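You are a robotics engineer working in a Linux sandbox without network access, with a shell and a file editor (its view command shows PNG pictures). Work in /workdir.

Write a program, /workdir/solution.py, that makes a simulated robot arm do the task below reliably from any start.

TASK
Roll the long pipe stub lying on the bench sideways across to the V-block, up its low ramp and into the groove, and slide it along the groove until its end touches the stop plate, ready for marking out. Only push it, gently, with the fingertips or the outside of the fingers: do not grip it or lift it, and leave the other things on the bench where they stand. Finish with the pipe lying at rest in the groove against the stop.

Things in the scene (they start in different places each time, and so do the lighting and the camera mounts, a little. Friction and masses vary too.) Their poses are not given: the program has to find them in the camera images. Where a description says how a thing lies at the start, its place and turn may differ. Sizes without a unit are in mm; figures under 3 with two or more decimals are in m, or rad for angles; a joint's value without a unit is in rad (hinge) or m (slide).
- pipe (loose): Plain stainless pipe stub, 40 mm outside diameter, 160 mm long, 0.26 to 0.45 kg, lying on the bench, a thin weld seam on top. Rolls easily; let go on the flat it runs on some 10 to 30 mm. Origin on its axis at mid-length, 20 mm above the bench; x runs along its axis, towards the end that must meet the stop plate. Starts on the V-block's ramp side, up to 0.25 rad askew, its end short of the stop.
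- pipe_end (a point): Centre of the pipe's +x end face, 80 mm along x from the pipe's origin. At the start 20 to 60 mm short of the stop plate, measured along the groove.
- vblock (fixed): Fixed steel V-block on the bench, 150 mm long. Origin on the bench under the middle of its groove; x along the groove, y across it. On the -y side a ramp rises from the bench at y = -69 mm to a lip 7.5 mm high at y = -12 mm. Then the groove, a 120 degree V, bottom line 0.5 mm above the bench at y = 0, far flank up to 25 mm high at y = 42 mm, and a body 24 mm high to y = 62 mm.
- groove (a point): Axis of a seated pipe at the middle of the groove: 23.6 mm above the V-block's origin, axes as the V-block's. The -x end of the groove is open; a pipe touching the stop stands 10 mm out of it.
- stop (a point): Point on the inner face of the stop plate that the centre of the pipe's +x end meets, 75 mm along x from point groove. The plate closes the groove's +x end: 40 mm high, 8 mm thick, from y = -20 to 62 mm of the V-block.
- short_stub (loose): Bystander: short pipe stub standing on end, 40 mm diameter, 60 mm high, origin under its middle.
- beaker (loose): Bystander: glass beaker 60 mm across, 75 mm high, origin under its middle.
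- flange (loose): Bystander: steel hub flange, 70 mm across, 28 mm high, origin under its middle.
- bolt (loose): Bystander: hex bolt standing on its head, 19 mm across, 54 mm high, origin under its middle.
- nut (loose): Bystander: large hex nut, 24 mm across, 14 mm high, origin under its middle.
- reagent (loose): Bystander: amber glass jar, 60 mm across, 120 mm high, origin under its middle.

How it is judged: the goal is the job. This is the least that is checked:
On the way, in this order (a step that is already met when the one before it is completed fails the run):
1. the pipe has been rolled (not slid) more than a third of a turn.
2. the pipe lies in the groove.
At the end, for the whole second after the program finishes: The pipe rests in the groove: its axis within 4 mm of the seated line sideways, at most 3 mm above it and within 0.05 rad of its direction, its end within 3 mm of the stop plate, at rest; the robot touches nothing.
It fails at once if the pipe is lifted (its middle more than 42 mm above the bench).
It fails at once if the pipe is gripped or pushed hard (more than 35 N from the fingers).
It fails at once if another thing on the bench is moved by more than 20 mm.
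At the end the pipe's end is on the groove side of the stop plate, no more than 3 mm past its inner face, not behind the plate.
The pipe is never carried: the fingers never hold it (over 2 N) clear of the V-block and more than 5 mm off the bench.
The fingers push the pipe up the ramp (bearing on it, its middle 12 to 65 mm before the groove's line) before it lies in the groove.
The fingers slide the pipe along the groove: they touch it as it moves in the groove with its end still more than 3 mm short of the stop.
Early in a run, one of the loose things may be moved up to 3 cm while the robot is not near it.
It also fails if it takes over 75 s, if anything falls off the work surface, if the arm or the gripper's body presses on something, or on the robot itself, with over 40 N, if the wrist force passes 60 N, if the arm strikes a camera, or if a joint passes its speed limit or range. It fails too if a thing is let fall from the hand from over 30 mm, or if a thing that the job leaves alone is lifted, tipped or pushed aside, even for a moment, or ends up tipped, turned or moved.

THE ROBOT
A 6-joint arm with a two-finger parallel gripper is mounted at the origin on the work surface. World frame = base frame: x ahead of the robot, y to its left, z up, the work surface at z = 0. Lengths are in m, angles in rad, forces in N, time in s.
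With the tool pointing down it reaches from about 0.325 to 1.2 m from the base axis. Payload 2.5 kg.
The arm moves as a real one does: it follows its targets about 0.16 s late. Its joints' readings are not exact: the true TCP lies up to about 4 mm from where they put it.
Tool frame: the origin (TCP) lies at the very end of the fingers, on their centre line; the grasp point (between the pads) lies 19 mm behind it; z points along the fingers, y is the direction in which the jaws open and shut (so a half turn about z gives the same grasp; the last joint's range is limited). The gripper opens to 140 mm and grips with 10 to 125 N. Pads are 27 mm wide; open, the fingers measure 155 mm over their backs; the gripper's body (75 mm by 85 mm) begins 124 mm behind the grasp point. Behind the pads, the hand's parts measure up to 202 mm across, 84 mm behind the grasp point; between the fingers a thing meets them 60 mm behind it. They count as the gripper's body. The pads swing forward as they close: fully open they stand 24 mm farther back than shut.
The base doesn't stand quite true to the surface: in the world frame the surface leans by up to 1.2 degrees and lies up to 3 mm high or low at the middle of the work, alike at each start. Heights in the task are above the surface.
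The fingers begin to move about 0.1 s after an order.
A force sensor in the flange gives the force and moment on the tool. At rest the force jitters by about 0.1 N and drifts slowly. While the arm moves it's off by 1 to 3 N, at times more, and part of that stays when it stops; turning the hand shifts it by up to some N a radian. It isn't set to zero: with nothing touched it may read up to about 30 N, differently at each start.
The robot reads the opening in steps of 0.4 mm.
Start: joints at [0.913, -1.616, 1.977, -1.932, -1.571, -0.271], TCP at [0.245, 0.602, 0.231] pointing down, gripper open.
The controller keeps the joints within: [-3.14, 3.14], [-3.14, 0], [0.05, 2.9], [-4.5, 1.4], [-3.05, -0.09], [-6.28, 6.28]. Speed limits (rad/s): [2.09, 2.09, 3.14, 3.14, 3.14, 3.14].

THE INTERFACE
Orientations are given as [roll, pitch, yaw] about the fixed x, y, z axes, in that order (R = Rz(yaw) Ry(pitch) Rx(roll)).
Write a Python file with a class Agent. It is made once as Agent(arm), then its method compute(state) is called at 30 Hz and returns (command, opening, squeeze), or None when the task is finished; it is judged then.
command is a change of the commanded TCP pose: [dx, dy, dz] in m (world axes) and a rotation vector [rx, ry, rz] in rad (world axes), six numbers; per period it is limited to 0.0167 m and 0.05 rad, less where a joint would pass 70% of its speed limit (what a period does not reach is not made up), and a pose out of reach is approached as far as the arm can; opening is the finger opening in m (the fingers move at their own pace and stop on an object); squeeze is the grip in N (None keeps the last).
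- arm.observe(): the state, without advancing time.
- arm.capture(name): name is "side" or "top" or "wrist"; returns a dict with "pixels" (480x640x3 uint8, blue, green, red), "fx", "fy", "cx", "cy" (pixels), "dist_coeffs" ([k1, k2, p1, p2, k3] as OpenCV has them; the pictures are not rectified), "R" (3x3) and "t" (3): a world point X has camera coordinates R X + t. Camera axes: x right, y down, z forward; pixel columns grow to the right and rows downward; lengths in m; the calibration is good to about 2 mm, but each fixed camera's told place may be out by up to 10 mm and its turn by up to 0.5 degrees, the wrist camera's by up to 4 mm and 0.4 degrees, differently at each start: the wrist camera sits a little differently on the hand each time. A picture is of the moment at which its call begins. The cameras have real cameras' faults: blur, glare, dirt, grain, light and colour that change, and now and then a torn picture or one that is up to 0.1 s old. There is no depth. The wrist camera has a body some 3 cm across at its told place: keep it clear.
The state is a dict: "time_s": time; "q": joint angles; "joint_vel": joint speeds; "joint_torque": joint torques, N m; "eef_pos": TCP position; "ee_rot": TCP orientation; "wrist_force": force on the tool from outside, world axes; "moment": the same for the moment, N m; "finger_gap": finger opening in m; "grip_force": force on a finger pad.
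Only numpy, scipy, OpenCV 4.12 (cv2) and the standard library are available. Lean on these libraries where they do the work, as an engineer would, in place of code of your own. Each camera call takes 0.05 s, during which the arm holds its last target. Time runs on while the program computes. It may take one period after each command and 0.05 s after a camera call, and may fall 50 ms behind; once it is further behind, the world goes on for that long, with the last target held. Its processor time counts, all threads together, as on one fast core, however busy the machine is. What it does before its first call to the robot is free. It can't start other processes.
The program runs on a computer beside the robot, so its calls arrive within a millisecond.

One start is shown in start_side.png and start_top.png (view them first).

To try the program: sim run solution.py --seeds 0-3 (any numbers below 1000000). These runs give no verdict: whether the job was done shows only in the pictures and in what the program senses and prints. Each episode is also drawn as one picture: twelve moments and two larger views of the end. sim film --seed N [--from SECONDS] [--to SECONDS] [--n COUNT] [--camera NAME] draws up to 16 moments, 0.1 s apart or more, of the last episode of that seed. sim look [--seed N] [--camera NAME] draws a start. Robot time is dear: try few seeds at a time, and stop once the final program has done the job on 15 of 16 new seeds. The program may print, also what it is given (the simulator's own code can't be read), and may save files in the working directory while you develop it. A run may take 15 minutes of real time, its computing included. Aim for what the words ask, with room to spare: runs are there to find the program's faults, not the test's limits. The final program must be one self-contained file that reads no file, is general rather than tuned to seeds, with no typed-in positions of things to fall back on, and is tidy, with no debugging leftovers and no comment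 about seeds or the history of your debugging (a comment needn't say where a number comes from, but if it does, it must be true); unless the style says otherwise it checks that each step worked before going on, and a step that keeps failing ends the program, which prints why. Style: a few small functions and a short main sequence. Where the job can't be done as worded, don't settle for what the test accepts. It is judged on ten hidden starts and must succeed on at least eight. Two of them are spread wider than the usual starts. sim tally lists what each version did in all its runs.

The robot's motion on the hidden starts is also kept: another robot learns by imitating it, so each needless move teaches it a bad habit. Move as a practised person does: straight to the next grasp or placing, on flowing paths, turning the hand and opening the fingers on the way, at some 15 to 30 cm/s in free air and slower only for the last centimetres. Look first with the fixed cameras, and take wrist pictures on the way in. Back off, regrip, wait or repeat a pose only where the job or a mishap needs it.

View /workdir/start_side.png

View /workdir/start_top.png

```bash
cd /workdir; ls -la; sim --help; nproc; python3 -V; python3 -c "import scipy, cv2, numpy; print(scipy.__version__, cv2.__version__, numpy.__version__)"
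```

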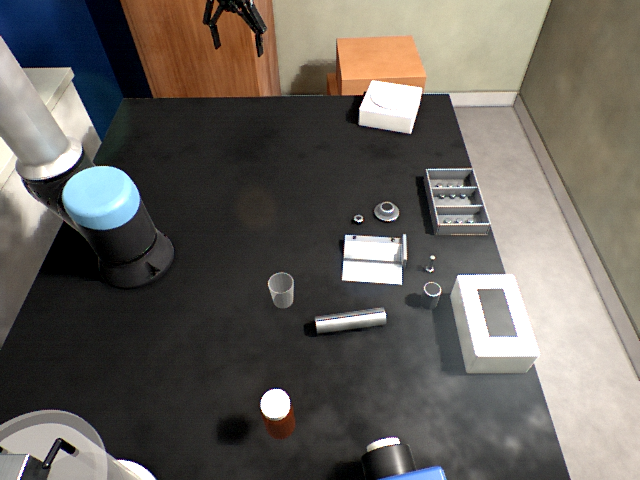

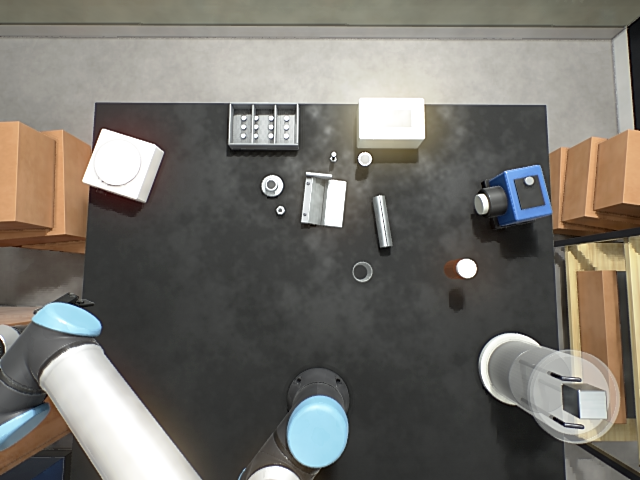

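```text
total 792
drwxr-xr-x  3 agent agent   4096 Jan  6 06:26 .
drwxr-xr-x 23 root  root    4096 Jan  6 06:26 ..
drwxr-xr-x  2 agent agent   4096 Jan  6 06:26 pics
-rw-r--r--  1 agent agent 459409 Jan  1  1970 start_side.png
-rw-r--r--  1 agent agent 335709 Jan  1  1970 start_top.png
usage: sim [-h] {run,look,film,tally} ...

positional arguments:
  {run,look,film,tally}

options:
  -h, --help            show this help message and exit
4
Python 3.13.15
1.16.1 4.12.0 2.3.5
```

```bash
cd /workdir; for c in run look film tally; do sim $c --help; done; ls pics; sim look --seed 1; sim look --seed 2 --camera wrist
```

```text
usage: sim run [-h] [--seeds SEEDS] [--film] program

positional arguments:
  program

options:
  -h, --help     show this help message and exit
  --seeds SEEDS
  --film
usage: sim look [-h] [--seed SEED] [--camera CAMERA]

options:
  -h, --help       show this help message and exit
  --seed SEED
  --camera CAMERA
usage: sim film [-h] [--seed SEED] [--from START] [--to STOP] [--n N]
                [--camera CAMERA]

options:
  -h, --help       show this help message and exit
  --seed SEED
  --from START
  --to STOP
  --n N
  --camera CAMERA
usage: sim tally [-h] [program]

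positional arguments:
  program

options:
  -h, --help  show this help message and exit
picture: /workdir/pics/look_1.png
picture: /workdir/pics/look_2.png
```

View /workdir/pics/look_1.png

View /workdir/pics/look_2.png

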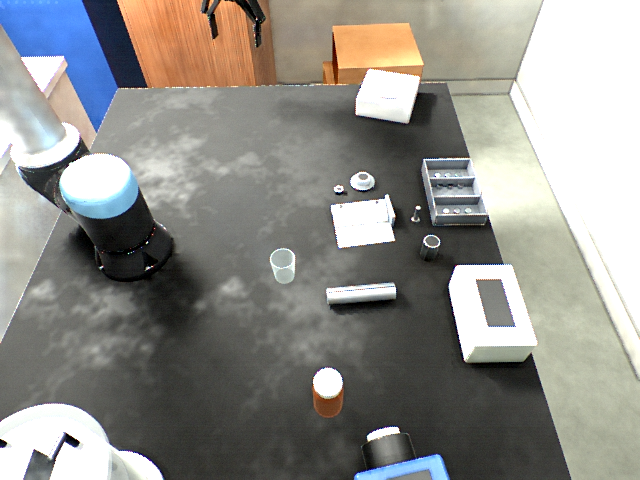

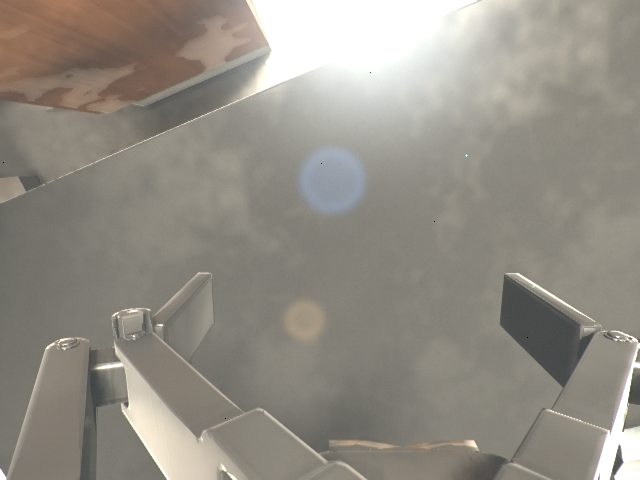

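```bash
cd /workdir; mkdir -p dev data; cat > dev/grab.py <<'E'
import numpy as np, pickle, os, time
class Agent:
    def __init__(s, arm): s.arm=arm
    def compute(s, st):
        d={n:[s.arm.capture(n) for _ in range(2)] for n in ('top','side','wrist')}
        d['state']=st
        k=len([f for f in os.listdir('data') if f.startswith('g')])
        pickle.dump(d,open(f'data/g{k}.pkl','wb'))
        print(k, os.getcwd())
        if k==0:
            print(st)
            for n in ('top','side','wrist'): print(n,{a:b for a,b in d[n][0].items() if a!='pixels'})
        return None
E
sim run dev/grab.py --seeds 0; ls data
```

```text
seed 0: ran (1.6 s)
  peaks (forces smoothed over 0.04 s; joint_speed as a share of its limit): {'wrist_N': 0.03, 'joint_speed': 0.0}
  printed:
    0 /workdir
    {'time_s': 0.0, 'q': array([ 0.91297749, -1.61631231,  1.97744308, -1.93189143, -1.57080022,
           -0.27105869]), 'joint_vel': array([ 0.00057512, -0.0004963 , -0.00151131, -0.00068002, -0.0014661 ,
           -0.00014371]), 'joint_torque': array([-3.17579761e-02, -4.07307028e+01, -4.45203273e+01, -4.24467123e+00,
           -2.05318240e-02,  3.28313312e-03]), 'eef_pos': array([0.24520355, 0.60196204, 0.23119211]), 'ee_rot': array([-3.14158686e+00,  3.54035958e-05,  1.18403618e+00]), 'wrist_force': array([  4.14752216,   7.29003327, -12.16733163]), 'moment': array([ 0.17808742, -0.2353171 , -0.07949603]), 'grip_force': 0.0, 'finger_gap': 0.13997800000000002}
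    top {'fx': 380.1, 'fy': 380.1, 'cx': 319.6, 'cy': 242.3, 'dist_coeffs': array([0., 0., 0., 0., 0.]), 'R': array([[-0.01018049, -0.99991758, -0.00782204],
           [-0.99277879,  0.01104223, -0.11945021],
           [ 0.11952674,  0.00654949, -0.99280938]]), 't': array([-0.01943865,  0.4913027 ,  1.13202632])}
    side {'fx': 455.19999999999993, 'fy': 455.19999999999993, 'cx': 319.5, 'cy': 239.5, 'dist_coeffs': array([-0.,  0.,  0.,  0.,  0.]), 'R': array([[ 0.99981881,  0.01900417,  0.00109304],
           [ 0.01536417, -0.77175167, -0.63573839],
           [-0.01123813,  0.63563999, -0.77190382]]), 't': array([-0.48463098,  0.00480945,  1.19096733])}
    wrist {'fx': 435.65, 'fy': 435.1, 'cx': 321.91, 'cy': 241.1, 'dist_coeffs': array([-5.357e-02,  5.939e-02, -7.800e-04, -1.000e-05, -2.017e-02]), 'R': array([[ 9.25942950e-01, -3.77663405e-01,  7.01934565e-05],
           [-3.69805085e-01, -9.06638425e-01,  2.03103339e-01],
           [-7.66410585e-02, -1.88088063e-01, -9.79157305e-01]]), 't': array([0.0161197 , 0.60987055, 0.59201381])}
1 run
g0.pkl
```

```bash
cd /workdir; sim run dev/grab.py --seeds 1-11 | grep -v peaks | tr '\n' ' '; cat > dev/m.py <<'E'
import pickle, numpy as np, cv2
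from scipy.spatial.transform import Rotation as Ro
ims=[]
def ortho(c,z=0.0,x0=.3,x1=1.0,y0=-.45,y1=.35,res=.002):
    xs=np.arange(x1,x0,-res); ys=np.arange(y1,y0,-res)
    X,Y=np.meshgrid(xs,ys,indexing='ij')
    P=np.stack([X,Y,X*0+z],-1)@c['R'].T+c['t']
    return cv2.remap(c['pixels'],(P[...,0]/P[...,2]*c['fx']+c['cx']).astype('f4'),(P[...,1]/P[...,2]*c['fy']+c['cy']).astype('f4'),cv2.INTER_CUBIC)
for n in('top','side'):
    ims=[ortho(pickle.load(open(f'data/g{k}.pkl','rb'))[n][0]) for k in range(12)]
    cv2.imwrite(f'pics/m_{n}.png',np.vstack([np.hstack(ims[i:i+4]) for i in(0,4,8)]))
for k in range(4):
    d=pickle.load(open(f'data/g{k}.pkl','rb')); c=d['wrist'][0]; s=d['state']
    R=Ro.from_euler('xyz',s['ee_rot']).as_matrix()
    print(R.T@(-c['R'].T@c['t']-s['eef_pos']), (R.T@c['R'].T).round(3), [(-d[n][0]['R'].T@d[n][0]['t']).round(3) for n in('top','side')])
E
python3 dev/m.py
```

View /workdir/pics/m_top.png

View /workdir/pics/m_side.png

```text
seed 1: ran (1.6 s)   printed:     1 /workdir seed 2: ran (1.6 s)   printed:     3 /workdir seed 3: ran (1.6 s)   printed:     4 /workdir seed 4: ran (1.6 s)   printed:     2 /workdir seed 5: ran (1.6 s)   printed:     5 /workdir seed 6: ran (1.6 s)   printed:     7 /workdir seed 7: ran (1.6 s)   printed:     8 /workdir seed 8: ran (1.6 s)   printed:     6 /workdir seed 9: ran (1.6 s)   printed:     9 /workdir seed 10: ran (1.6 s)   printed:     10 /workdir seed 11: ran (1.6 s)   printed:     11 /workdir 11 run [ 0.06741241 -0.01582399 -0.22461696] [[-0.001 -0.979 -0.203]
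 [ 1.    -0.001 -0.   ]
 [-0.    -0.203  0.979]] [array([ 0.352, -0.032,  1.182]), array([ 0.498, -0.744,  0.923])]
[ 0.06738866 -0.01581166 -0.22459968] [[-0.    -0.979 -0.203]
 [ 1.    -0.    -0.   ]
 [-0.    -0.203  0.979]] [array([ 0.33, -0.02,  1.2 ]), array([ 0.498, -0.73 ,  0.938])]
[ 0.06739624 -0.0158022  -0.22461506] [[-0.    -0.979 -0.203]
 [ 1.    -0.    -0.   ]
 [-0.    -0.203  0.979]] [array([ 0.332, -0.034,  1.202]), array([ 0.513, -0.759,  0.952])]
[ 0.06740279 -0.01578625 -0.2246155 ] [[-0.    -0.979 -0.203]
 [ 1.    -0.    -0.   ]
 [-0.    -0.203  0.979]] [array([ 0.345, -0.005,  1.21 ]), array([ 0.495, -0.724,  0.96 ])]
```

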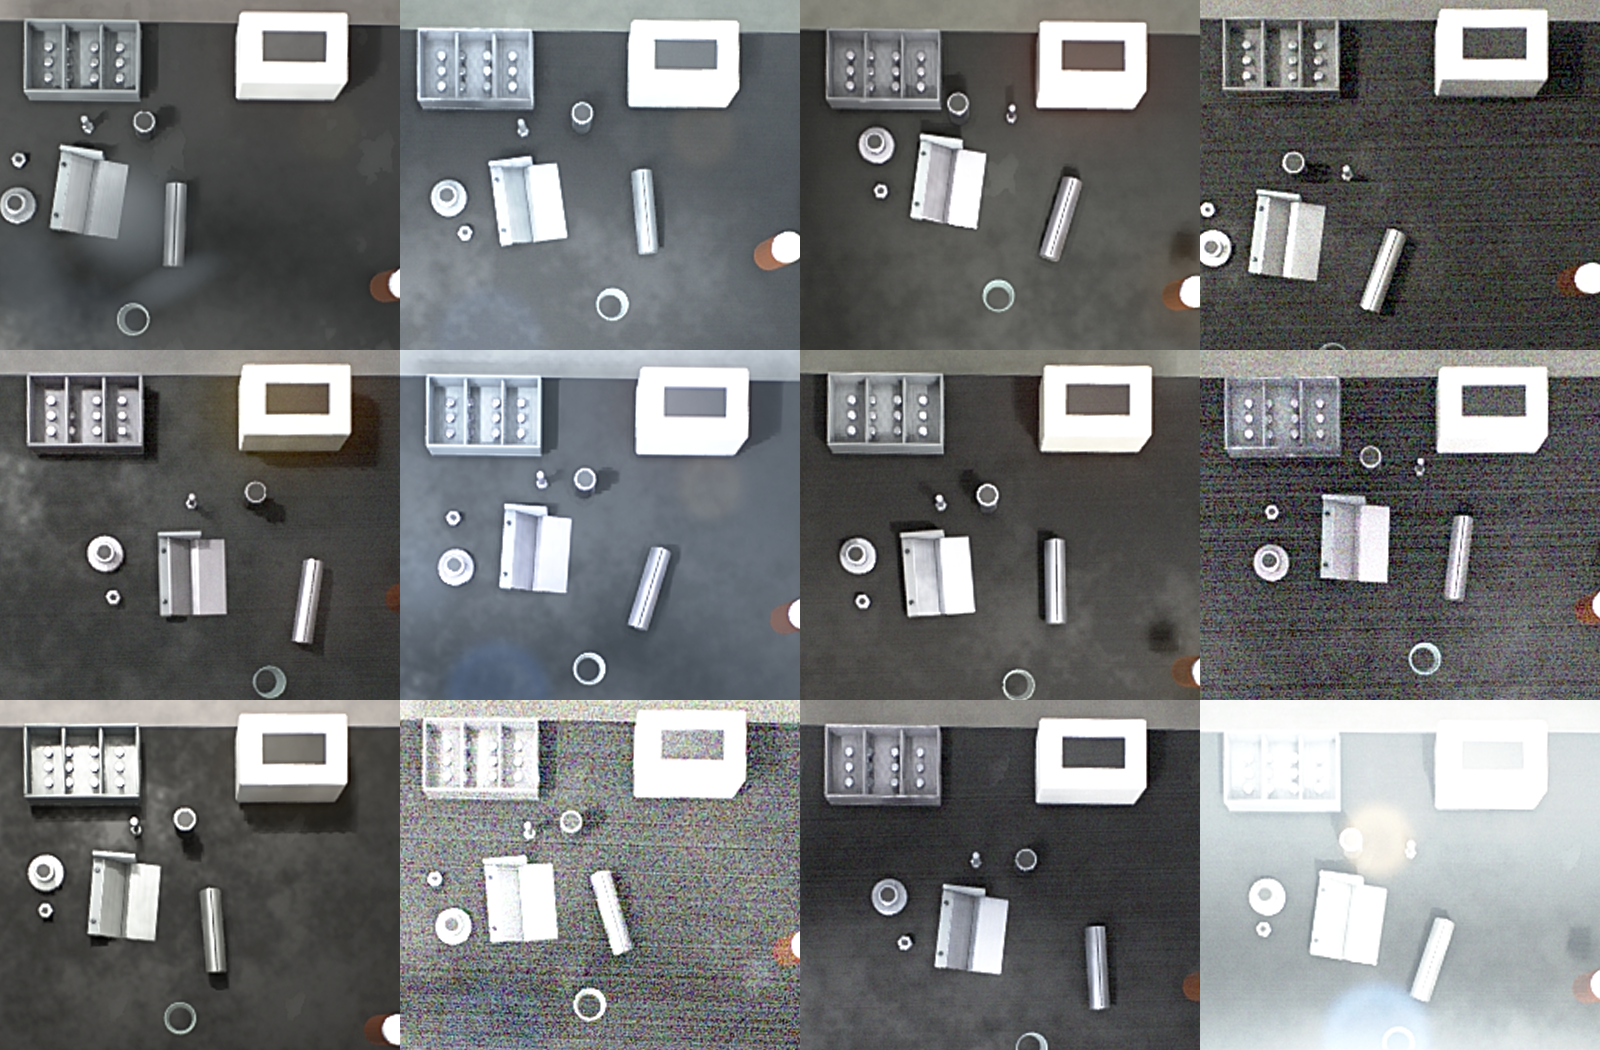

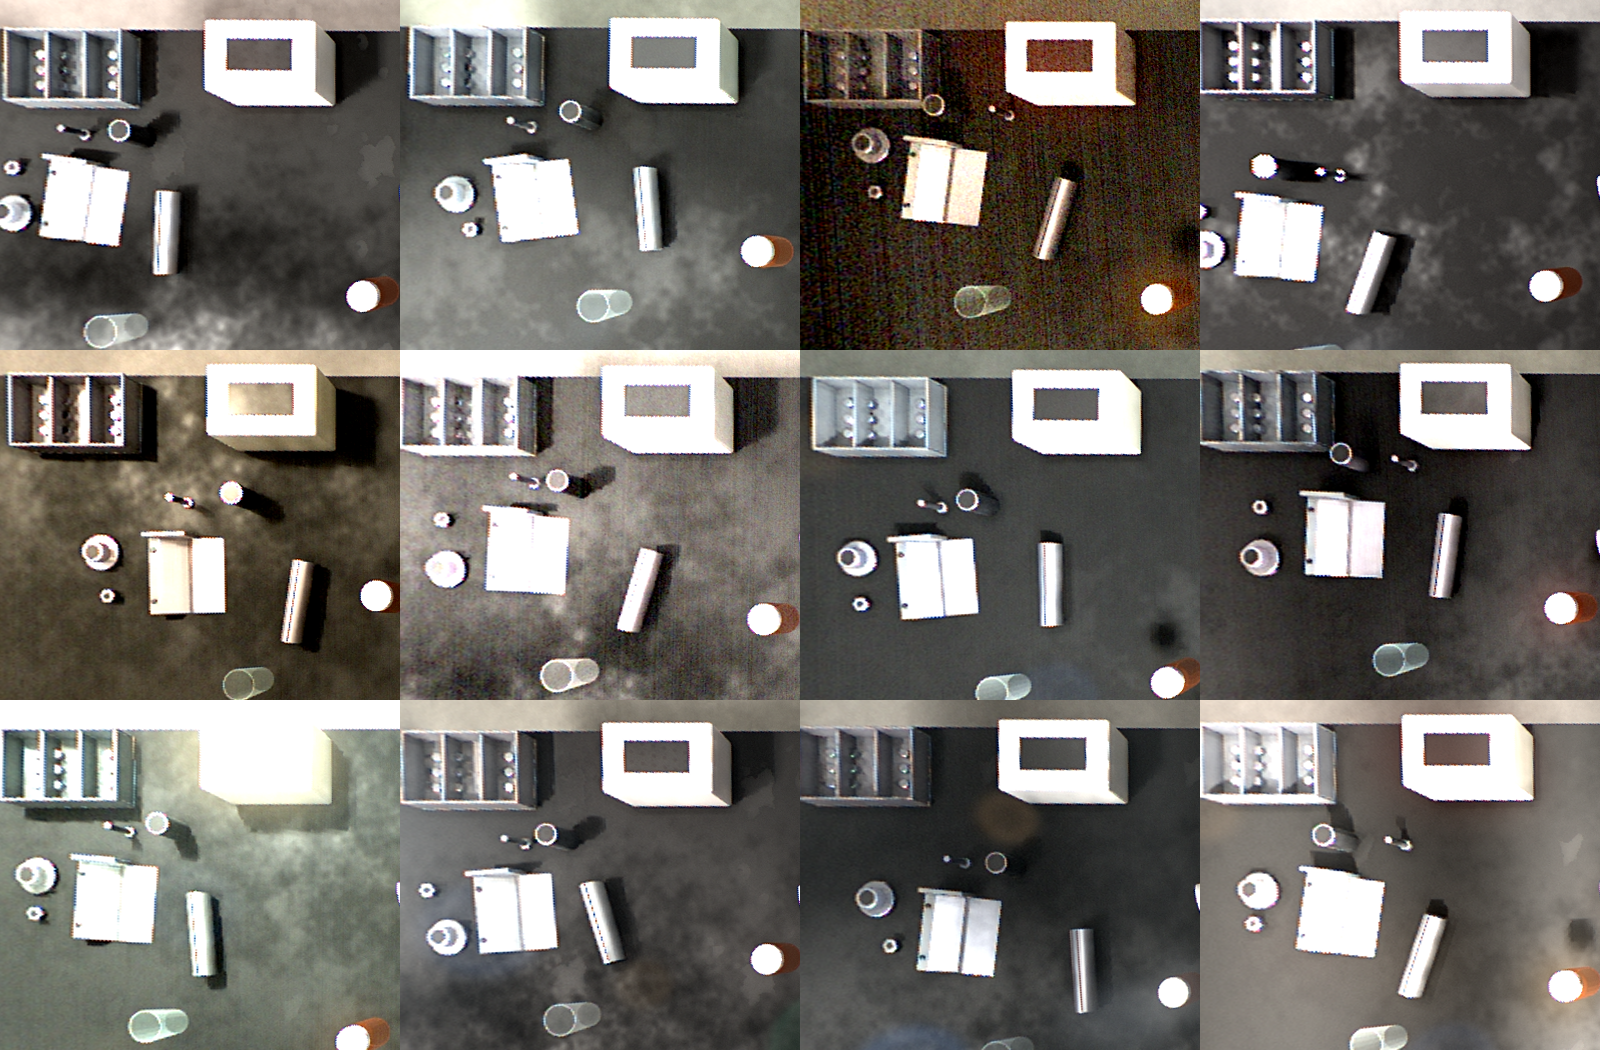

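```bash
cd /workdir; cat > dev/vis.py <<'E'
import cv2
import numpy as np
from scipy.spatial.transform import Rotation
cv2.setNumThreads(1)
RADIUS, HALF_PIPE = 0.020, 0.080
BLOCK_PLAN = np.array([[-75, -69], [75, -69], [75, -20], [83, -20], [83, 62], [-75, 62]]) / 1e3
PIPE_PLAN = np.array([[-80, -19], [80, -19], [80, 19], [-80, 19]]) / 1e3

def rot_z(yaw):
    return Rotation.from_rotvec([0, 0, yaw]).as_matrix()

def project(shot, points):
    p = points @ shot["R"].T + shot["t"]
    x, y = p[..., 0] / p[..., 2], p[..., 1] / p[..., 2]
    k1, k2, p1, p2, k3 = shot["dist_coeffs"]
    r2 = x * x + y * y
    radial = 1 + r2 * (k1 + r2 * (k2 + r2 * k3))
    u = x * radial + 2 * p1 * x * y + p2 * (r2 + 2 * x * x)
    v = y * radial + 2 * p2 * x * y + p1 * (r2 + 2 * y * y)
    return np.stack([shot["fx"] * u + shot["cx"], shot["fy"] * v + shot["cy"]], -1)

def sample(shot, uv):
    return cv2.remap(shot["grey"], uv.astype(np.float32), None, cv2.INTER_LINEAR, borderMode=cv2.BORDER_REPLICATE)

def prep(shot):
    shot["grey"] = cv2.GaussianBlur(shot["pixels"].astype(np.float32).mean(2), (0, 0), 0.8)
    return shot

CELL=0.005
def search(shots, plan, xs, ys, yaws):
    grid = np.stack(np.meshgrid(xs, ys, [0.015], indexing="ij"), -1)[:, :, 0]
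    views = [sample(s, project(s, grid)) for s in shots]
    half = int(np.linalg.norm(plan, axis=1).max() / CELL) + 4
    best = (-1, None)
    for yaw in yaws:
        shape = np.zeros((2 * half + 1,) * 2, np.uint8)
        corners = (plan @ rot_z(yaw)[:2, :2].T)[:, ::-1] / CELL + half
        cv2.fillPoly(shape, [np.round(corners * 16).astype(np.int32)], 1, shift=4)
        ring = cv2.dilate(shape, np.ones((7, 7), np.uint8))
        mask=(ring-cv2.erode(shape, np.ones((9, 9), np.uint8))).astype(np.float32)
        sc = [np.nan_to_num(cv2.matchTemplate(v, shape.astype(np.float32), cv2.TM_CCOEFF_NORMED, mask=mask),posinf=0,neginf=0) for v in views]
        score = (sc[0] + cv2.dilate(sc[1], np.ones((7, 7), np.uint8))) / 2
        i, j = np.unravel_index(score.argmax(), score.shape)
        if score[i, j] > best[0]:
            s2=score.copy(); s2[max(i-12,0):i+12,max(j-12,0):j+12]=0
            best = (score[i, j], np.array([xs[i + half], ys[j + half], 0, yaw]), s2.max())
    return best
if __name__=='__main__':
    import pickle,time
    for k in range(12):
        d=pickle.load(open(f'data/g{k}.pkl','rb')); sh=[prep(d[n][0]) for n in('top','side')]
        t=time.time()
        b=search(sh,BLOCK_PLAN,np.arange(.25,1.1,CELL),np.arange(-.5,.6,CELL),np.arange(-.7,.71,.1))
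        t1=time.time()
        c=b[1][:3]+rot_z(b[1][3])@[-.045,-.22,0]
        p=search(sh,PIPE_PLAN,c[0]+np.arange(-.25,.25,CELL),c[1]+np.arange(-.28,.28,CELL),b[1][3]+np.arange(-.48,.5,.08))
        print(k,np.round(b[0],2),np.round(b[2],2),b[1].round(3),np.round(p[0],2),np.round(p[2],2),p[1].round(3),(rot_z(b[1][3]).T@(p[1]-b[1])[:3]).round(3),round(t1-t,2),round(time.time()-t1,2))
E
python3 dev/vis.py
```

```text
0 0.76 0.44 [ 0.605  0.175  0.    -0.2  ] 0.86 0.61 [ 0.552  0.003  0.    -0.04 ] [-0.018 -0.179  0.   ] 0.42 0.16
1 0.79 0.52 [0.595 0.095 0.    0.1  ] 0.86 0.59 [ 0.572 -0.138  0.     0.1  ] [-0.046 -0.23   0.   ] 0.29 0.1
2 0.82 0.46 [ 0.63   0.055  0.    -0.2  ] 0.82 0.59 [ 0.562 -0.172  0.    -0.28 ] [-0.021 -0.236  0.   ] 0.28 0.11
3 0.76 0.42 [ 0.525  0.175  0.    -0.1  ] 0.84 0.52 [ 0.458 -0.014  0.    -0.34 ] [-0.047 -0.195  0.   ] 0.28 0.11
4 0.76 0.49 [ 0.55 -0.03  0.   -0.  ] 0.82 0.56 [ 0.495 -0.26   0.    -0.16 ] [-0.055 -0.23   0.   ] 0.31 0.16
5 0.76 0.45 [ 0.595  0.08   0.    -0.1  ] 0.86 0.57 [ 0.523 -0.144  0.    -0.34 ] [-0.049 -0.23   0.   ] 0.29 0.1
6 0.82 0.57 [0.55  0.075 0.    0.1  ] 0.85 0.58 [ 0.537 -0.158  0.     0.02 ] [-0.036 -0.231  0.   ] 0.29 0.11
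7 0.8 0.51 [ 0.615  0.04   0.    -0.1  ] 0.87 0.55 [ 0.583 -0.164  0.    -0.1  ] [-0.011 -0.207  0.   ] 0.3 0.1
8 0.72 0.42 [ 0.605  0.105  0.    -0.1  ] 0.8 0.56 [ 0.538 -0.074  0.     0.06 ] [-0.048 -0.185  0.   ] 0.24 0.1
9 0.78 0.51 [0.595 0.11  0.    0.1  ] 0.84 0.56 [ 0.572 -0.068  0.     0.34 ] [-0.041 -0.175  0.   ] 0.25 0.1
10 0.78 0.49 [ 0.535  0.01   0.    -0.2  ] 0.78 0.56 [ 0.462 -0.237  0.     0.04 ] [-0.022 -0.256  0.   ] 0.28 0.11
11 0.8 0.46 [ 0.555  0.055  0.    -0.2  ] 0.88 0.55 [ 0.477 -0.112  0.    -0.36 ] [-0.043 -0.179  0.   ] 0.3 0.11
```

```bash
cd /workdir; python3 - <<'E'
s=open('dev/vis.py').read()
s=s[:s.index("if __name__")]
s+='''
def prism(section, x0, x1):
    return np.array([[x, y, z] for x in (x0, x1) for y, z in section]) / 1e3

BLOCK = [prism([(-69, 0), (-12, 7.5), (0, 0.5), (0, 0)], -75, 75),
         prism([(0, 0), (42, 25), (62, 24), (62, 0)], -75, 75),
         prism([(-20, 0), (-20, 40), (62, 40), (62, 0)], 75, 83)]
PIPE = [prism([(20 * np.cos(a), 20 + 20 * np.sin(a)) for a in np.arange(24) * np.pi / 12], -80, 80)]

def place(pose, points):
    return points @ rot_z(pose[3]).T + pose[:3]

def outline(shot, parts, pose):
    pixels = [project(shot, place(pose, part)).astype(np.float32) for part in parts]
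    hulls = [cv2.convexHull(uv, returnPoints=False)[:, 0] for uv in pixels]
    points, normals = [], []
    for part, uv, hull in zip(parts, pixels, hulls):
        others = [o[h] for o, h in zip(pixels, hulls) if o is not uv]
        for a, b in zip(hull, np.roll(hull, -1)):
            edge = uv[b] - uv[a]
            normal = np.array([edge[1], -edge[0]]) / np.linalg.norm(edge)
            count = int(np.linalg.norm(part[b] - part[a]) / 0.005) 
            for f in (np.arange(count) + 0.5) / max(count,1):
                outside = tuple(map(float, uv[a] + f * edge + 2 * normal))
                if all(cv2.pointPolygonTest(o, outside, False) < 0 for o in others):
                    points.append(part[a] + f * (part[b] - part[a]))
                    normals.append(normal)
    return np.array(points), np.array(normals)

def find_edges(shot, parts, pose, reach):
    points, normals = outline(shot, parts, pose)
    uv = project(shot, place(pose, points))
    steps = np.arange(-reach-1, reach + 1.1, 0.5)
    profile = sample(shot, uv[:, None] + steps[:, None] * normals[:, None])
    drop = profile[:, :-4] - profile[:, 4:]
    k = drop.argmax(1)
    good = (k > 0) & (k < drop.shape[1] - 1) & (drop.max(1) > 6) & (uv > 5).all(1) & (uv < [635, 475]).all(1)
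    return points[good], normals[good], (uv + steps[k + 2, None] * normals)[good], len(points)

from scipy.optimize import least_squares
def fit(shots, parts, pose, reaches, zs=0.002):
    z0=pose[2]
    for reach in reaches:
        edges = [find_edges(s, parts, pose, reach) for s in shots]
        def residual(p):
            return np.concatenate([((project(s, place(p, e[0])) - e[2]) * e[1]).sum(1) + p[4] for s, e in zip(shots, edges)] + [[(p[2]-z0)/zs, p[4]]])
        r = least_squares(residual, np.append(pose,0), loss="soft_l1", f_scale=0.5, x_scale=[1e-3,1e-3,1e-3,1e-2,1],max_nfev=8,ftol=1e-3)
        pose = r.x[:4]
    return pose, (abs(r.fun) < 1.2).sum() / sum(e[3] for e in edges), r.x[4]

def draw(shot, parts, pose, im=None, sc=1):
    p,n=outline(shot,parts,pose)
    for u in project(shot,place(pose,p)): cv2.circle(im,tuple(np.round((u+.5)*sc-.5).astype(int)),1,(0,0,255),-1)
def coarse(sh):
    b=search(sh,BLOCK_PLAN,np.arange(.25,1.1,CELL),np.arange(-.5,.6,CELL),np.arange(-.7,.71,.1))
    c=b[1][:3]+rot_z(b[1][3])@[-.045,-.22,0]
    p=search(sh,PIPE_PLAN,c[0]+np.arange(-.25,.25,CELL),c[1]+np.arange(-.28,.28,CELL),b[1][3]+np.arange(-.48,.5,.08))
    return b[1],p[1]
if __name__=='__main__':
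    import pickle,time
    np.set_printoptions(precision=4,suppress=True,linewidth=200)
    ims=[]
    for k in range(12):
        d=pickle.load(open(f'data/g{k}.pkl','rb')); sh=[prep(d[n][0]) for n in('top','side')]
        b,p=coarse(sh)
        for s in sh:
            t=time.time()
            B=fit([s],BLOCK,b,[8,4,2],1e-5); P=fit([s],PIPE,p,[8,4,2],1e-5)
            print(k,B[0],round(B[1],2),P[0],round(P[1],2),P[0]-B[0],round(time.time()-t,3))
            im=cv2.resize(s['pixels'],None,fx=3,fy=3,interpolation=cv2.INTER_CUBIC)
            draw(s,BLOCK,B[0],im,3);draw(s,PIPE,P[0],im,3)
            u,v=(project(s,(b[:3]*.6+p[:3]*.4))*3).astype(int)
            ims.append(im[v-200:v+200,u-200:u+200])
    cv2.imwrite('pics/fit.png',np.vstack([np.hstack(ims[i:i+4]) for i in(0,4,16,20)]))
'''
open('dev/vis.py','w').write(s)
E
python3 dev/vis.py
```

View /workdir/pics/fit.png

```text
0 [ 0.6077  0.1734  0.     -0.1537] 1.0 [ 0.5473  0.0001 -0.     -0.0322] 0.95 [-0.0603 -0.1732 -0.      0.1215] 0.151
0 [ 0.5938  0.1726 -0.     -0.1519] 0.95 [0.5464 0.0057 0.     0.0256] 0.08 [-0.0474 -0.1669  0.      0.1775] 0.127
1 [ 0.592   0.0952 -0.      0.1323] 1.02 [ 0.5731 -0.1367 -0.      0.0948] 0.98 [-0.0189 -0.2319  0.     -0.0375] 0.109
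1 [ 0.5999  0.073  -0.      0.1307] 0.97 [ 0.5802 -0.158   0.      0.0767] 1.0 [-0.0197 -0.231   0.     -0.0541] 0.125
2 [ 0.6294  0.0557  0.     -0.1377] 1.01 [ 0.5587 -0.1685 -0.     -0.2957] 0.97 [-0.0707 -0.2242 -0.     -0.158 ] 0.122
2 [ 0.6308  0.0546  0.     -0.1246] 1.0 [ 0.5627 -0.1718  0.     -0.2918] 0.81 [-0.068  -0.2264  0.     -0.1672] 0.115
3 [ 0.5226  0.1779  0.     -0.1249] 0.99 [ 0.4573 -0.0129  0.     -0.4027] 0.61 [-0.0653 -0.1908  0.     -0.2777] 0.132
3 [ 0.5212  0.1838 -0.     -0.1193] 0.97 [ 0.4556 -0.0073 -0.     -0.4376] 0.12 [-0.0656 -0.1911  0.     -0.3184] 0.164
4 [ 0.546  -0.031  -0.      0.0174] 1.02 [ 0.4953 -0.2557 -0.     -0.1571] 0.45 [-0.0507 -0.2247  0.     -0.1745] 0.14
4 [ 0.5489 -0.0294 -0.      0.0196] 0.95 [ 0.4977 -0.2543  0.     -0.1373] 0.81 [-0.0512 -0.2248  0.     -0.1569] 0.073
5 [ 0.5947  0.0818 -0.     -0.076 ] 1.02 [ 0.5211 -0.1453 -0.     -0.2942] 0.99 [-0.0736 -0.2271 -0.     -0.2182] 0.111
5 [ 0.5925  0.0878  0.     -0.0636] 0.95 [ 0.5203 -0.14    0.     -0.301 ] 0.2 [-0.0722 -0.2278 -0.     -0.2374] 0.149
6 [ 0.5474  0.0765 -0.      0.0771] 1.02 [ 0.5337 -0.1556  0.     -0.0115] 0.93 [-0.0137 -0.2321  0.     -0.0886] 0.077
6 [0.5435 0.0691 0.     0.0853] 1.01 [ 0.5314 -0.1623  0.     -0.0125] 0.64 [-0.012  -0.2314  0.     -0.0977] 0.089
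7 [ 0.6152  0.0426 -0.     -0.0374] 1.02 [ 0.5808 -0.1642 -0.     -0.1176] 1.01 [-0.0344 -0.2068  0.     -0.0803] 0.087
7 [ 0.6239  0.0538  0.     -0.0377] 0.95 [ 0.5874 -0.1522  0.     -0.128 ] 0.98 [-0.0365 -0.2059  0.     -0.0903] 0.09
8 [ 0.6005  0.104   0.     -0.0849] 0.98 [ 0.535  -0.0742 -0.      0.0759] 0.68 [-0.0655 -0.1782 -0.      0.1608] 0.109
8 [ 0.5956  0.1119  0.     -0.0763] 0.94 [ 0.5303 -0.0662  0.      0.0784] 0.94 [-0.0653 -0.1781  0.      0.1547] 0.134
9 [ 0.5941  0.11   -0.      0.0756] 0.99 [ 0.5717 -0.0709 -0.      0.2868] 1.02 [-0.0224 -0.1809 -0.      0.2112] 0.072
9 [ 0.5745  0.112  -0.      0.084 ] 0.95 [ 0.5561 -0.0595 -0.      0.3761] 0.12 [-0.0183 -0.1714  0.      0.2921] 0.082
10 [ 0.5347  0.0099 -0.     -0.1155] 1.02 [ 0.4624 -0.244   0.      0.0678] 0.49 [-0.0723 -0.2539  0.      0.1833] 0.103
10 [ 0.5313  0.0257  0.     -0.1108] 0.95 [ 0.4622 -0.2352  0.     -0.0536] 0.42 [-0.0691 -0.261   0.      0.0572] 0.089
11 [ 0.5577  0.0561  0.     -0.1442] 1.01 [ 0.4787 -0.112  -0.     -0.3235] 1.01 [-0.079  -0.1681 -0.     -0.1793] 0.095
11 [ 0.5704  0.0622  0.     -0.1379] 1.01 [ 0.4893 -0.1072  0.     -0.3242] 0.88 [-0.0811 -0.1694 -0.     -0.1863] 0.092
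```

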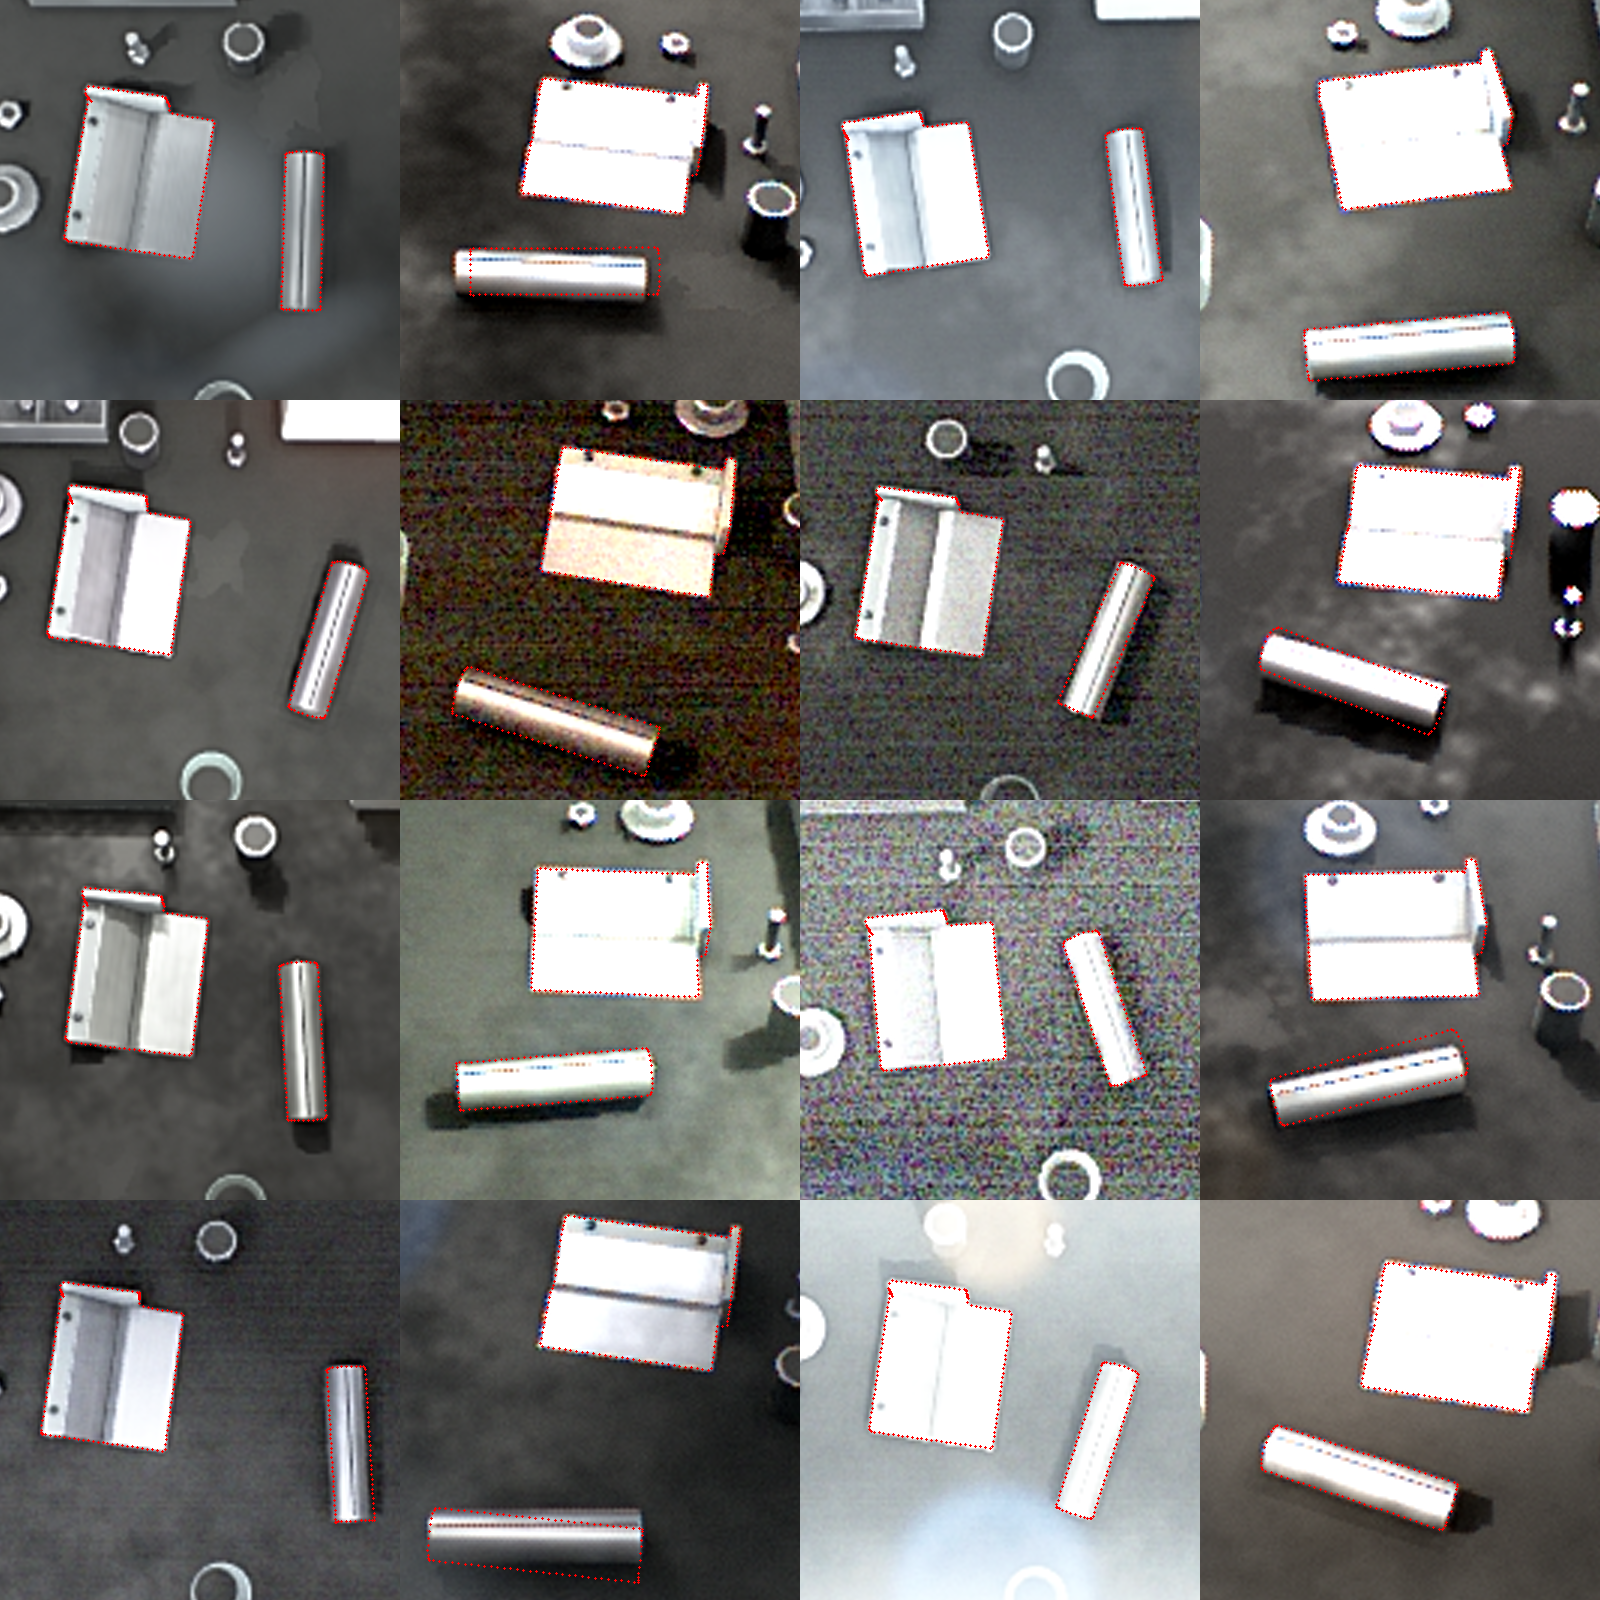

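```bash
cd /workdir; python3 - <<'E'
s=open('dev/vis.py').read()
s=s.replace("def draw(",'''def vote(shot, parts, pose, span, turn):
    points, normals = outline(shot, parts, pose)
    uv = project(shot, place(pose, points))
    unit = np.array([[span, 0, 0, 0], [0, span, 0, 0], [0, 0, 0, turn]])
    unit[:2,:3] = unit[:2,:3] @ rot_z(pose[3]).T
    shift = np.array([((project(shot, place(pose + u, points)) - uv) * normals).sum(1) for u in unit])
    reach = int(abs(shift).sum(0).max()) + 2
    steps = np.arange(-reach - 1, reach + 1.1, 0.25)
    profile = np.log(sample(shot, uv[:, None] + steps[:, None] * normals[:, None]) + 20)
    drop = np.tanh((profile[:, :-8] - profile[:, 8:]) / 0.25)
    g=np.linspace(-1,1,13)
    trials = np.stack(np.meshgrid(g,g,g),-1).reshape(-1,3)
    k = np.rint((trials @ shift + reach) * 4).astype(int)
    score = drop[np.arange(len(uv)), k].mean(1)
    return pose + trials[score.argmax()] @ unit, score.max()
def fit2(shot,parts,pose,span=.02,turn=.12):
    pose,_=vote(shot,parts,pose,span,turn)
    return vote(shot,parts,pose,span/5,turn/5)

def draw(''')
s=s.replace("B=fit([s],BLOCK,b,[8,4,2],1e-5); P=fit([s],PIPE,p,[8,4,2],1e-5)","B=fit2(s,BLOCK,b); P=fit2(s,PIPE,p)")
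open('dev/vis.py','w').write(s)
E
python3 dev/vis.py
cat > dev/body1.py <<'E'
import pickle
def setback(g): return 0.1-np.sqrt(0.01-(g/2-0.005)**2)
class Agent:
    def __init__(s, arm):
        s.arm=arm; s.g=None; s.log=[]; s.shots=[]
    def compute(s, st):
        s.st=st
        if s.g is None:
            s.pos=st['eef_pos'].copy(); s.R=Rotation.from_euler('xyz',st['ee_rot']); s.gap=.14; s.g=s.run()
        s.log.append((st,s.pos.copy()))
        r=next(s.g,None)
        if r is None: pickle.dump((s.log,s.shots,s.b,s.p),open(f'data/{TAG}_{int(s.b[0]*1000)}.pkl','wb'))
        return r
    def snap(s,*names):
        for n in names:
            st=s.arm.observe(); c=s.arm.capture(n); c['name']=n; c['st']=st; s.shots.append(c)
    def go(s,p,R,T,every=0,lin=False):
        p0,R0=s.pos.copy(),s.R; rv=(R*R0.inv()).as_rotvec(); n=int(T*30)
        for i in range(1,n+1):
            f=i/n
            if not lin: f=f*f*(3-2*f)
            q=p0+f*(p-p0); Q=Rotation.from_rotvec(rv*f)*R0
            c=np.r_[q-s.pos,(Q*s.R.inv()).as_rotvec()]; s.pos,s.R=q,Q
            yield c,s.gap,None
            if every and i%every==0: s.snap('wrist')
    def run(s):
        sh=[prep(s.arm.capture(n)) for n in('top','side')]
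        b,p=coarse(sh); b=s.b=fit2(sh[0],BLOCK,b)[0]; p=s.p=fit2(sh[0],PIPE,p)[0]
        print(b,p)
        s.gap=GAP
        Rb=rot_z(b[3]); rel=Rb.T@(p-b)[:3]
        R=Rotation.from_euler('xyz',[np.pi,0,b[3]+np.pi/2]); R=Rotation.from_rotvec(Rb[:,0]*TILT)*R
        z=.013-setback(GAP)
        W=lambda x,y,z: place(b,np.array([x,y,z]))
        yield from s.go(W(rel[0],rel[1]-.065,.12),R,3.5,15)
        yield from s.go(W(rel[0],rel[1]-.065,z),R,1.2,9)
        yield from s.go(s.pos,R,.4,12)
        yield from s.go(W(rel[0],-.1,z),R,(-.1-rel[1]+.065)/.06,8,True)
        yield from s.go(W(rel[0],-.035,z+.006),R,1.1,8,True)
        yield from s.go(s.pos,R,.8,12)
        yield from s.go(s.pos+[0,0,.06],R,.8,12)
        s.snap('top','side')
E
mk(){ (sed '/^if __name__/,$d' dev/vis.py; echo "$1"; cat dev/body1.py) > dev/exp.py; }; mk "TAG='a';GAP=.11;TILT=0."; sim run dev/exp.py --seeds 4,9; ls pics data
```

```text
0 [ 0.6067  0.1732  0.     -0.148 ] 0.92 [ 0.5481  0.0002  0.     -0.048 ] 0.89 [-0.0587 -0.1731  0.      0.1   ] 0.048
0 [ 0.5937  0.1725  0.     -0.148 ] 0.99 [ 0.5362  0.0019  0.     -0.056 ] 0.93 [-0.0575 -0.1706  0.      0.092 ] 0.047
1 [0.5916 0.0953 0.     0.132 ] 0.98 [ 0.5741 -0.1369  0.      0.088 ] 0.92 [-0.0175 -0.2322  0.     -0.044 ] 0.045
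1 [0.5992 0.0733 0.     0.136 ] 0.97 [ 0.5795 -0.1584  0.      0.064 ] 0.93 [-0.0197 -0.2317  0.     -0.072 ] 0.043
2 [ 0.6281  0.0559  0.     -0.14  ] 0.99 [ 0.5595 -0.1688  0.     -0.292 ] 0.95 [-0.0686 -0.2248  0.     -0.152 ] 0.044
2 [ 0.6307  0.0549  0.     -0.12  ] 1.0 [ 0.5637 -0.1714  0.     -0.292 ] 0.97 [-0.067  -0.2263  0.     -0.172 ] 0.043
3 [ 0.5219  0.178   0.     -0.116 ] 0.99 [ 0.4568 -0.0146  0.     -0.336 ] 0.99 [-0.0652 -0.1926  0.     -0.22  ] 0.047
3 [ 0.5199  0.1842  0.     -0.124 ] 0.96 [ 0.4552 -0.007   0.     -0.364 ] 0.98 [-0.0647 -0.1912  0.     -0.24  ] 0.045
4 [ 0.546  -0.0307  0.      0.02  ] 0.98 [ 0.4949 -0.2607  0.     -0.136 ] 0.97 [-0.0511 -0.23    0.     -0.156 ] 0.046
4 [ 0.5473 -0.0273  0.      0.024 ] 0.89 [ 0.4974 -0.2536  0.     -0.152 ] 0.97 [-0.05   -0.2263  0.     -0.176 ] 0.045
5 [ 0.5946  0.082   0.     -0.072 ] 0.97 [ 0.52   -0.1454  0.     -0.3   ] 0.95 [-0.0745 -0.2274  0.     -0.228 ] 0.047
5 [ 0.5924  0.0876  0.     -0.06  ] 0.87 [ 0.5199 -0.1418  0.     -0.296 ] 0.99 [-0.0725 -0.2295  0.     -0.236 ] 0.046
6 [0.5465 0.0767 0.     0.084 ] 0.99 [ 0.5338 -0.1571  0.      0.024 ] 0.96 [-0.0127 -0.2338  0.     -0.06  ] 0.047
6 [0.5431 0.0696 0.     0.08  ] 1.0 [ 0.5313 -0.1625  0.      0.008 ] 0.96 [-0.0119 -0.2321  0.     -0.072 ] 0.047
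7 [ 0.6146  0.0427  0.     -0.04  ] 0.99 [ 0.5799 -0.1641  0.     -0.124 ] 0.97 [-0.0347 -0.2068  0.     -0.084 ] 0.046
7 [ 0.6237  0.0546  0.     -0.036 ] 0.99 [ 0.5863 -0.1534  0.     -0.144 ] 0.98 [-0.0374 -0.2079  0.     -0.108 ] 0.045
8 [ 0.6003  0.1048  0.     -0.068 ] 0.98 [ 0.5356 -0.0746  0.      0.088 ] 0.95 [-0.0647 -0.1793  0.      0.156 ] 0.045
8 [ 0.5956  0.1113  0.     -0.08  ] 0.83 [ 0.5304 -0.0669  0.      0.092 ] 0.94 [-0.0652 -0.1782  0.      0.172 ] 0.045
9 [0.5936 0.1106 0.     0.072 ] 0.94 [ 0.5719 -0.0714  0.      0.288 ] 0.97 [-0.0217 -0.182   0.      0.216 ] 0.048
9 [0.5747 0.1126 0.     0.084 ] 0.96 [ 0.5551 -0.0674  0.      0.28  ] 0.95 [-0.0196 -0.1801  0.      0.196 ] 0.044
10 [ 0.5343  0.0101  0.     -0.108 ] 0.99 [ 0.4624 -0.2407  0.      0.056 ] 0.95 [-0.072  -0.2508  0.      0.164 ] 0.051
10 [ 0.531   0.0264  0.     -0.108 ] 0.98 [ 0.4618 -0.2273  0.      0.068 ] 0.84 [-0.0691 -0.2538  0.      0.176 ] 0.044
11 [ 0.5565  0.0559  0.     -0.14  ] 0.72 [ 0.4785 -0.1121  0.     -0.316 ] 0.76 [-0.078 -0.168  0.    -0.176] 0.048
11 [ 0.5701  0.0622  0.     -0.14  ] 0.94 [ 0.4895 -0.1071  0.     -0.324 ] 0.98 [-0.0805 -0.1693  0.     -0.184 ] 0.046
seed 4: ran (14.24 s, 0.07 s of it while the program computed)
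  peaks (forces smoothed over 0.04 s; joint_speed as a share of its limit): {'wrist_N': 3.91, 'joint_speed': 0.42}
  printed:
    [ 0.6281126   0.05593923  0.         -0.14      ] [ 0.55951339 -0.16882361  0.         -0.292     ]
seed 9: ran (13.21 s, 0.06 s of it while the program computed)
  peaks (forces smoothed over 0.04 s; joint_speed as a share of its limit): {'wrist_N': 8.51, 'joint_speed': 0.36}
  printed:
    [0.59361765 0.11055798 0.         0.072     ] [ 0.57187093 -0.07141963  0.          0.288     ]
seed 4 drawn, picture: /workdir/pics/film_14_4.png
seed 9 drawn, picture: /workdir/pics/film_14_9.png
2 run
data:
a_593.pkl
a_628.pkl
g0.pkl
g1.pkl
g10.pkl
g11.pkl
g2.pkl
g3.pkl
g4.pkl
g5.pkl
g6.pkl
g7.pkl
g8.pkl
g9.pkl

pics:
film_14_4.png
film_14_9.png
fit.png
look_1.png
look_2.png
m_side.png
m_top.png
```

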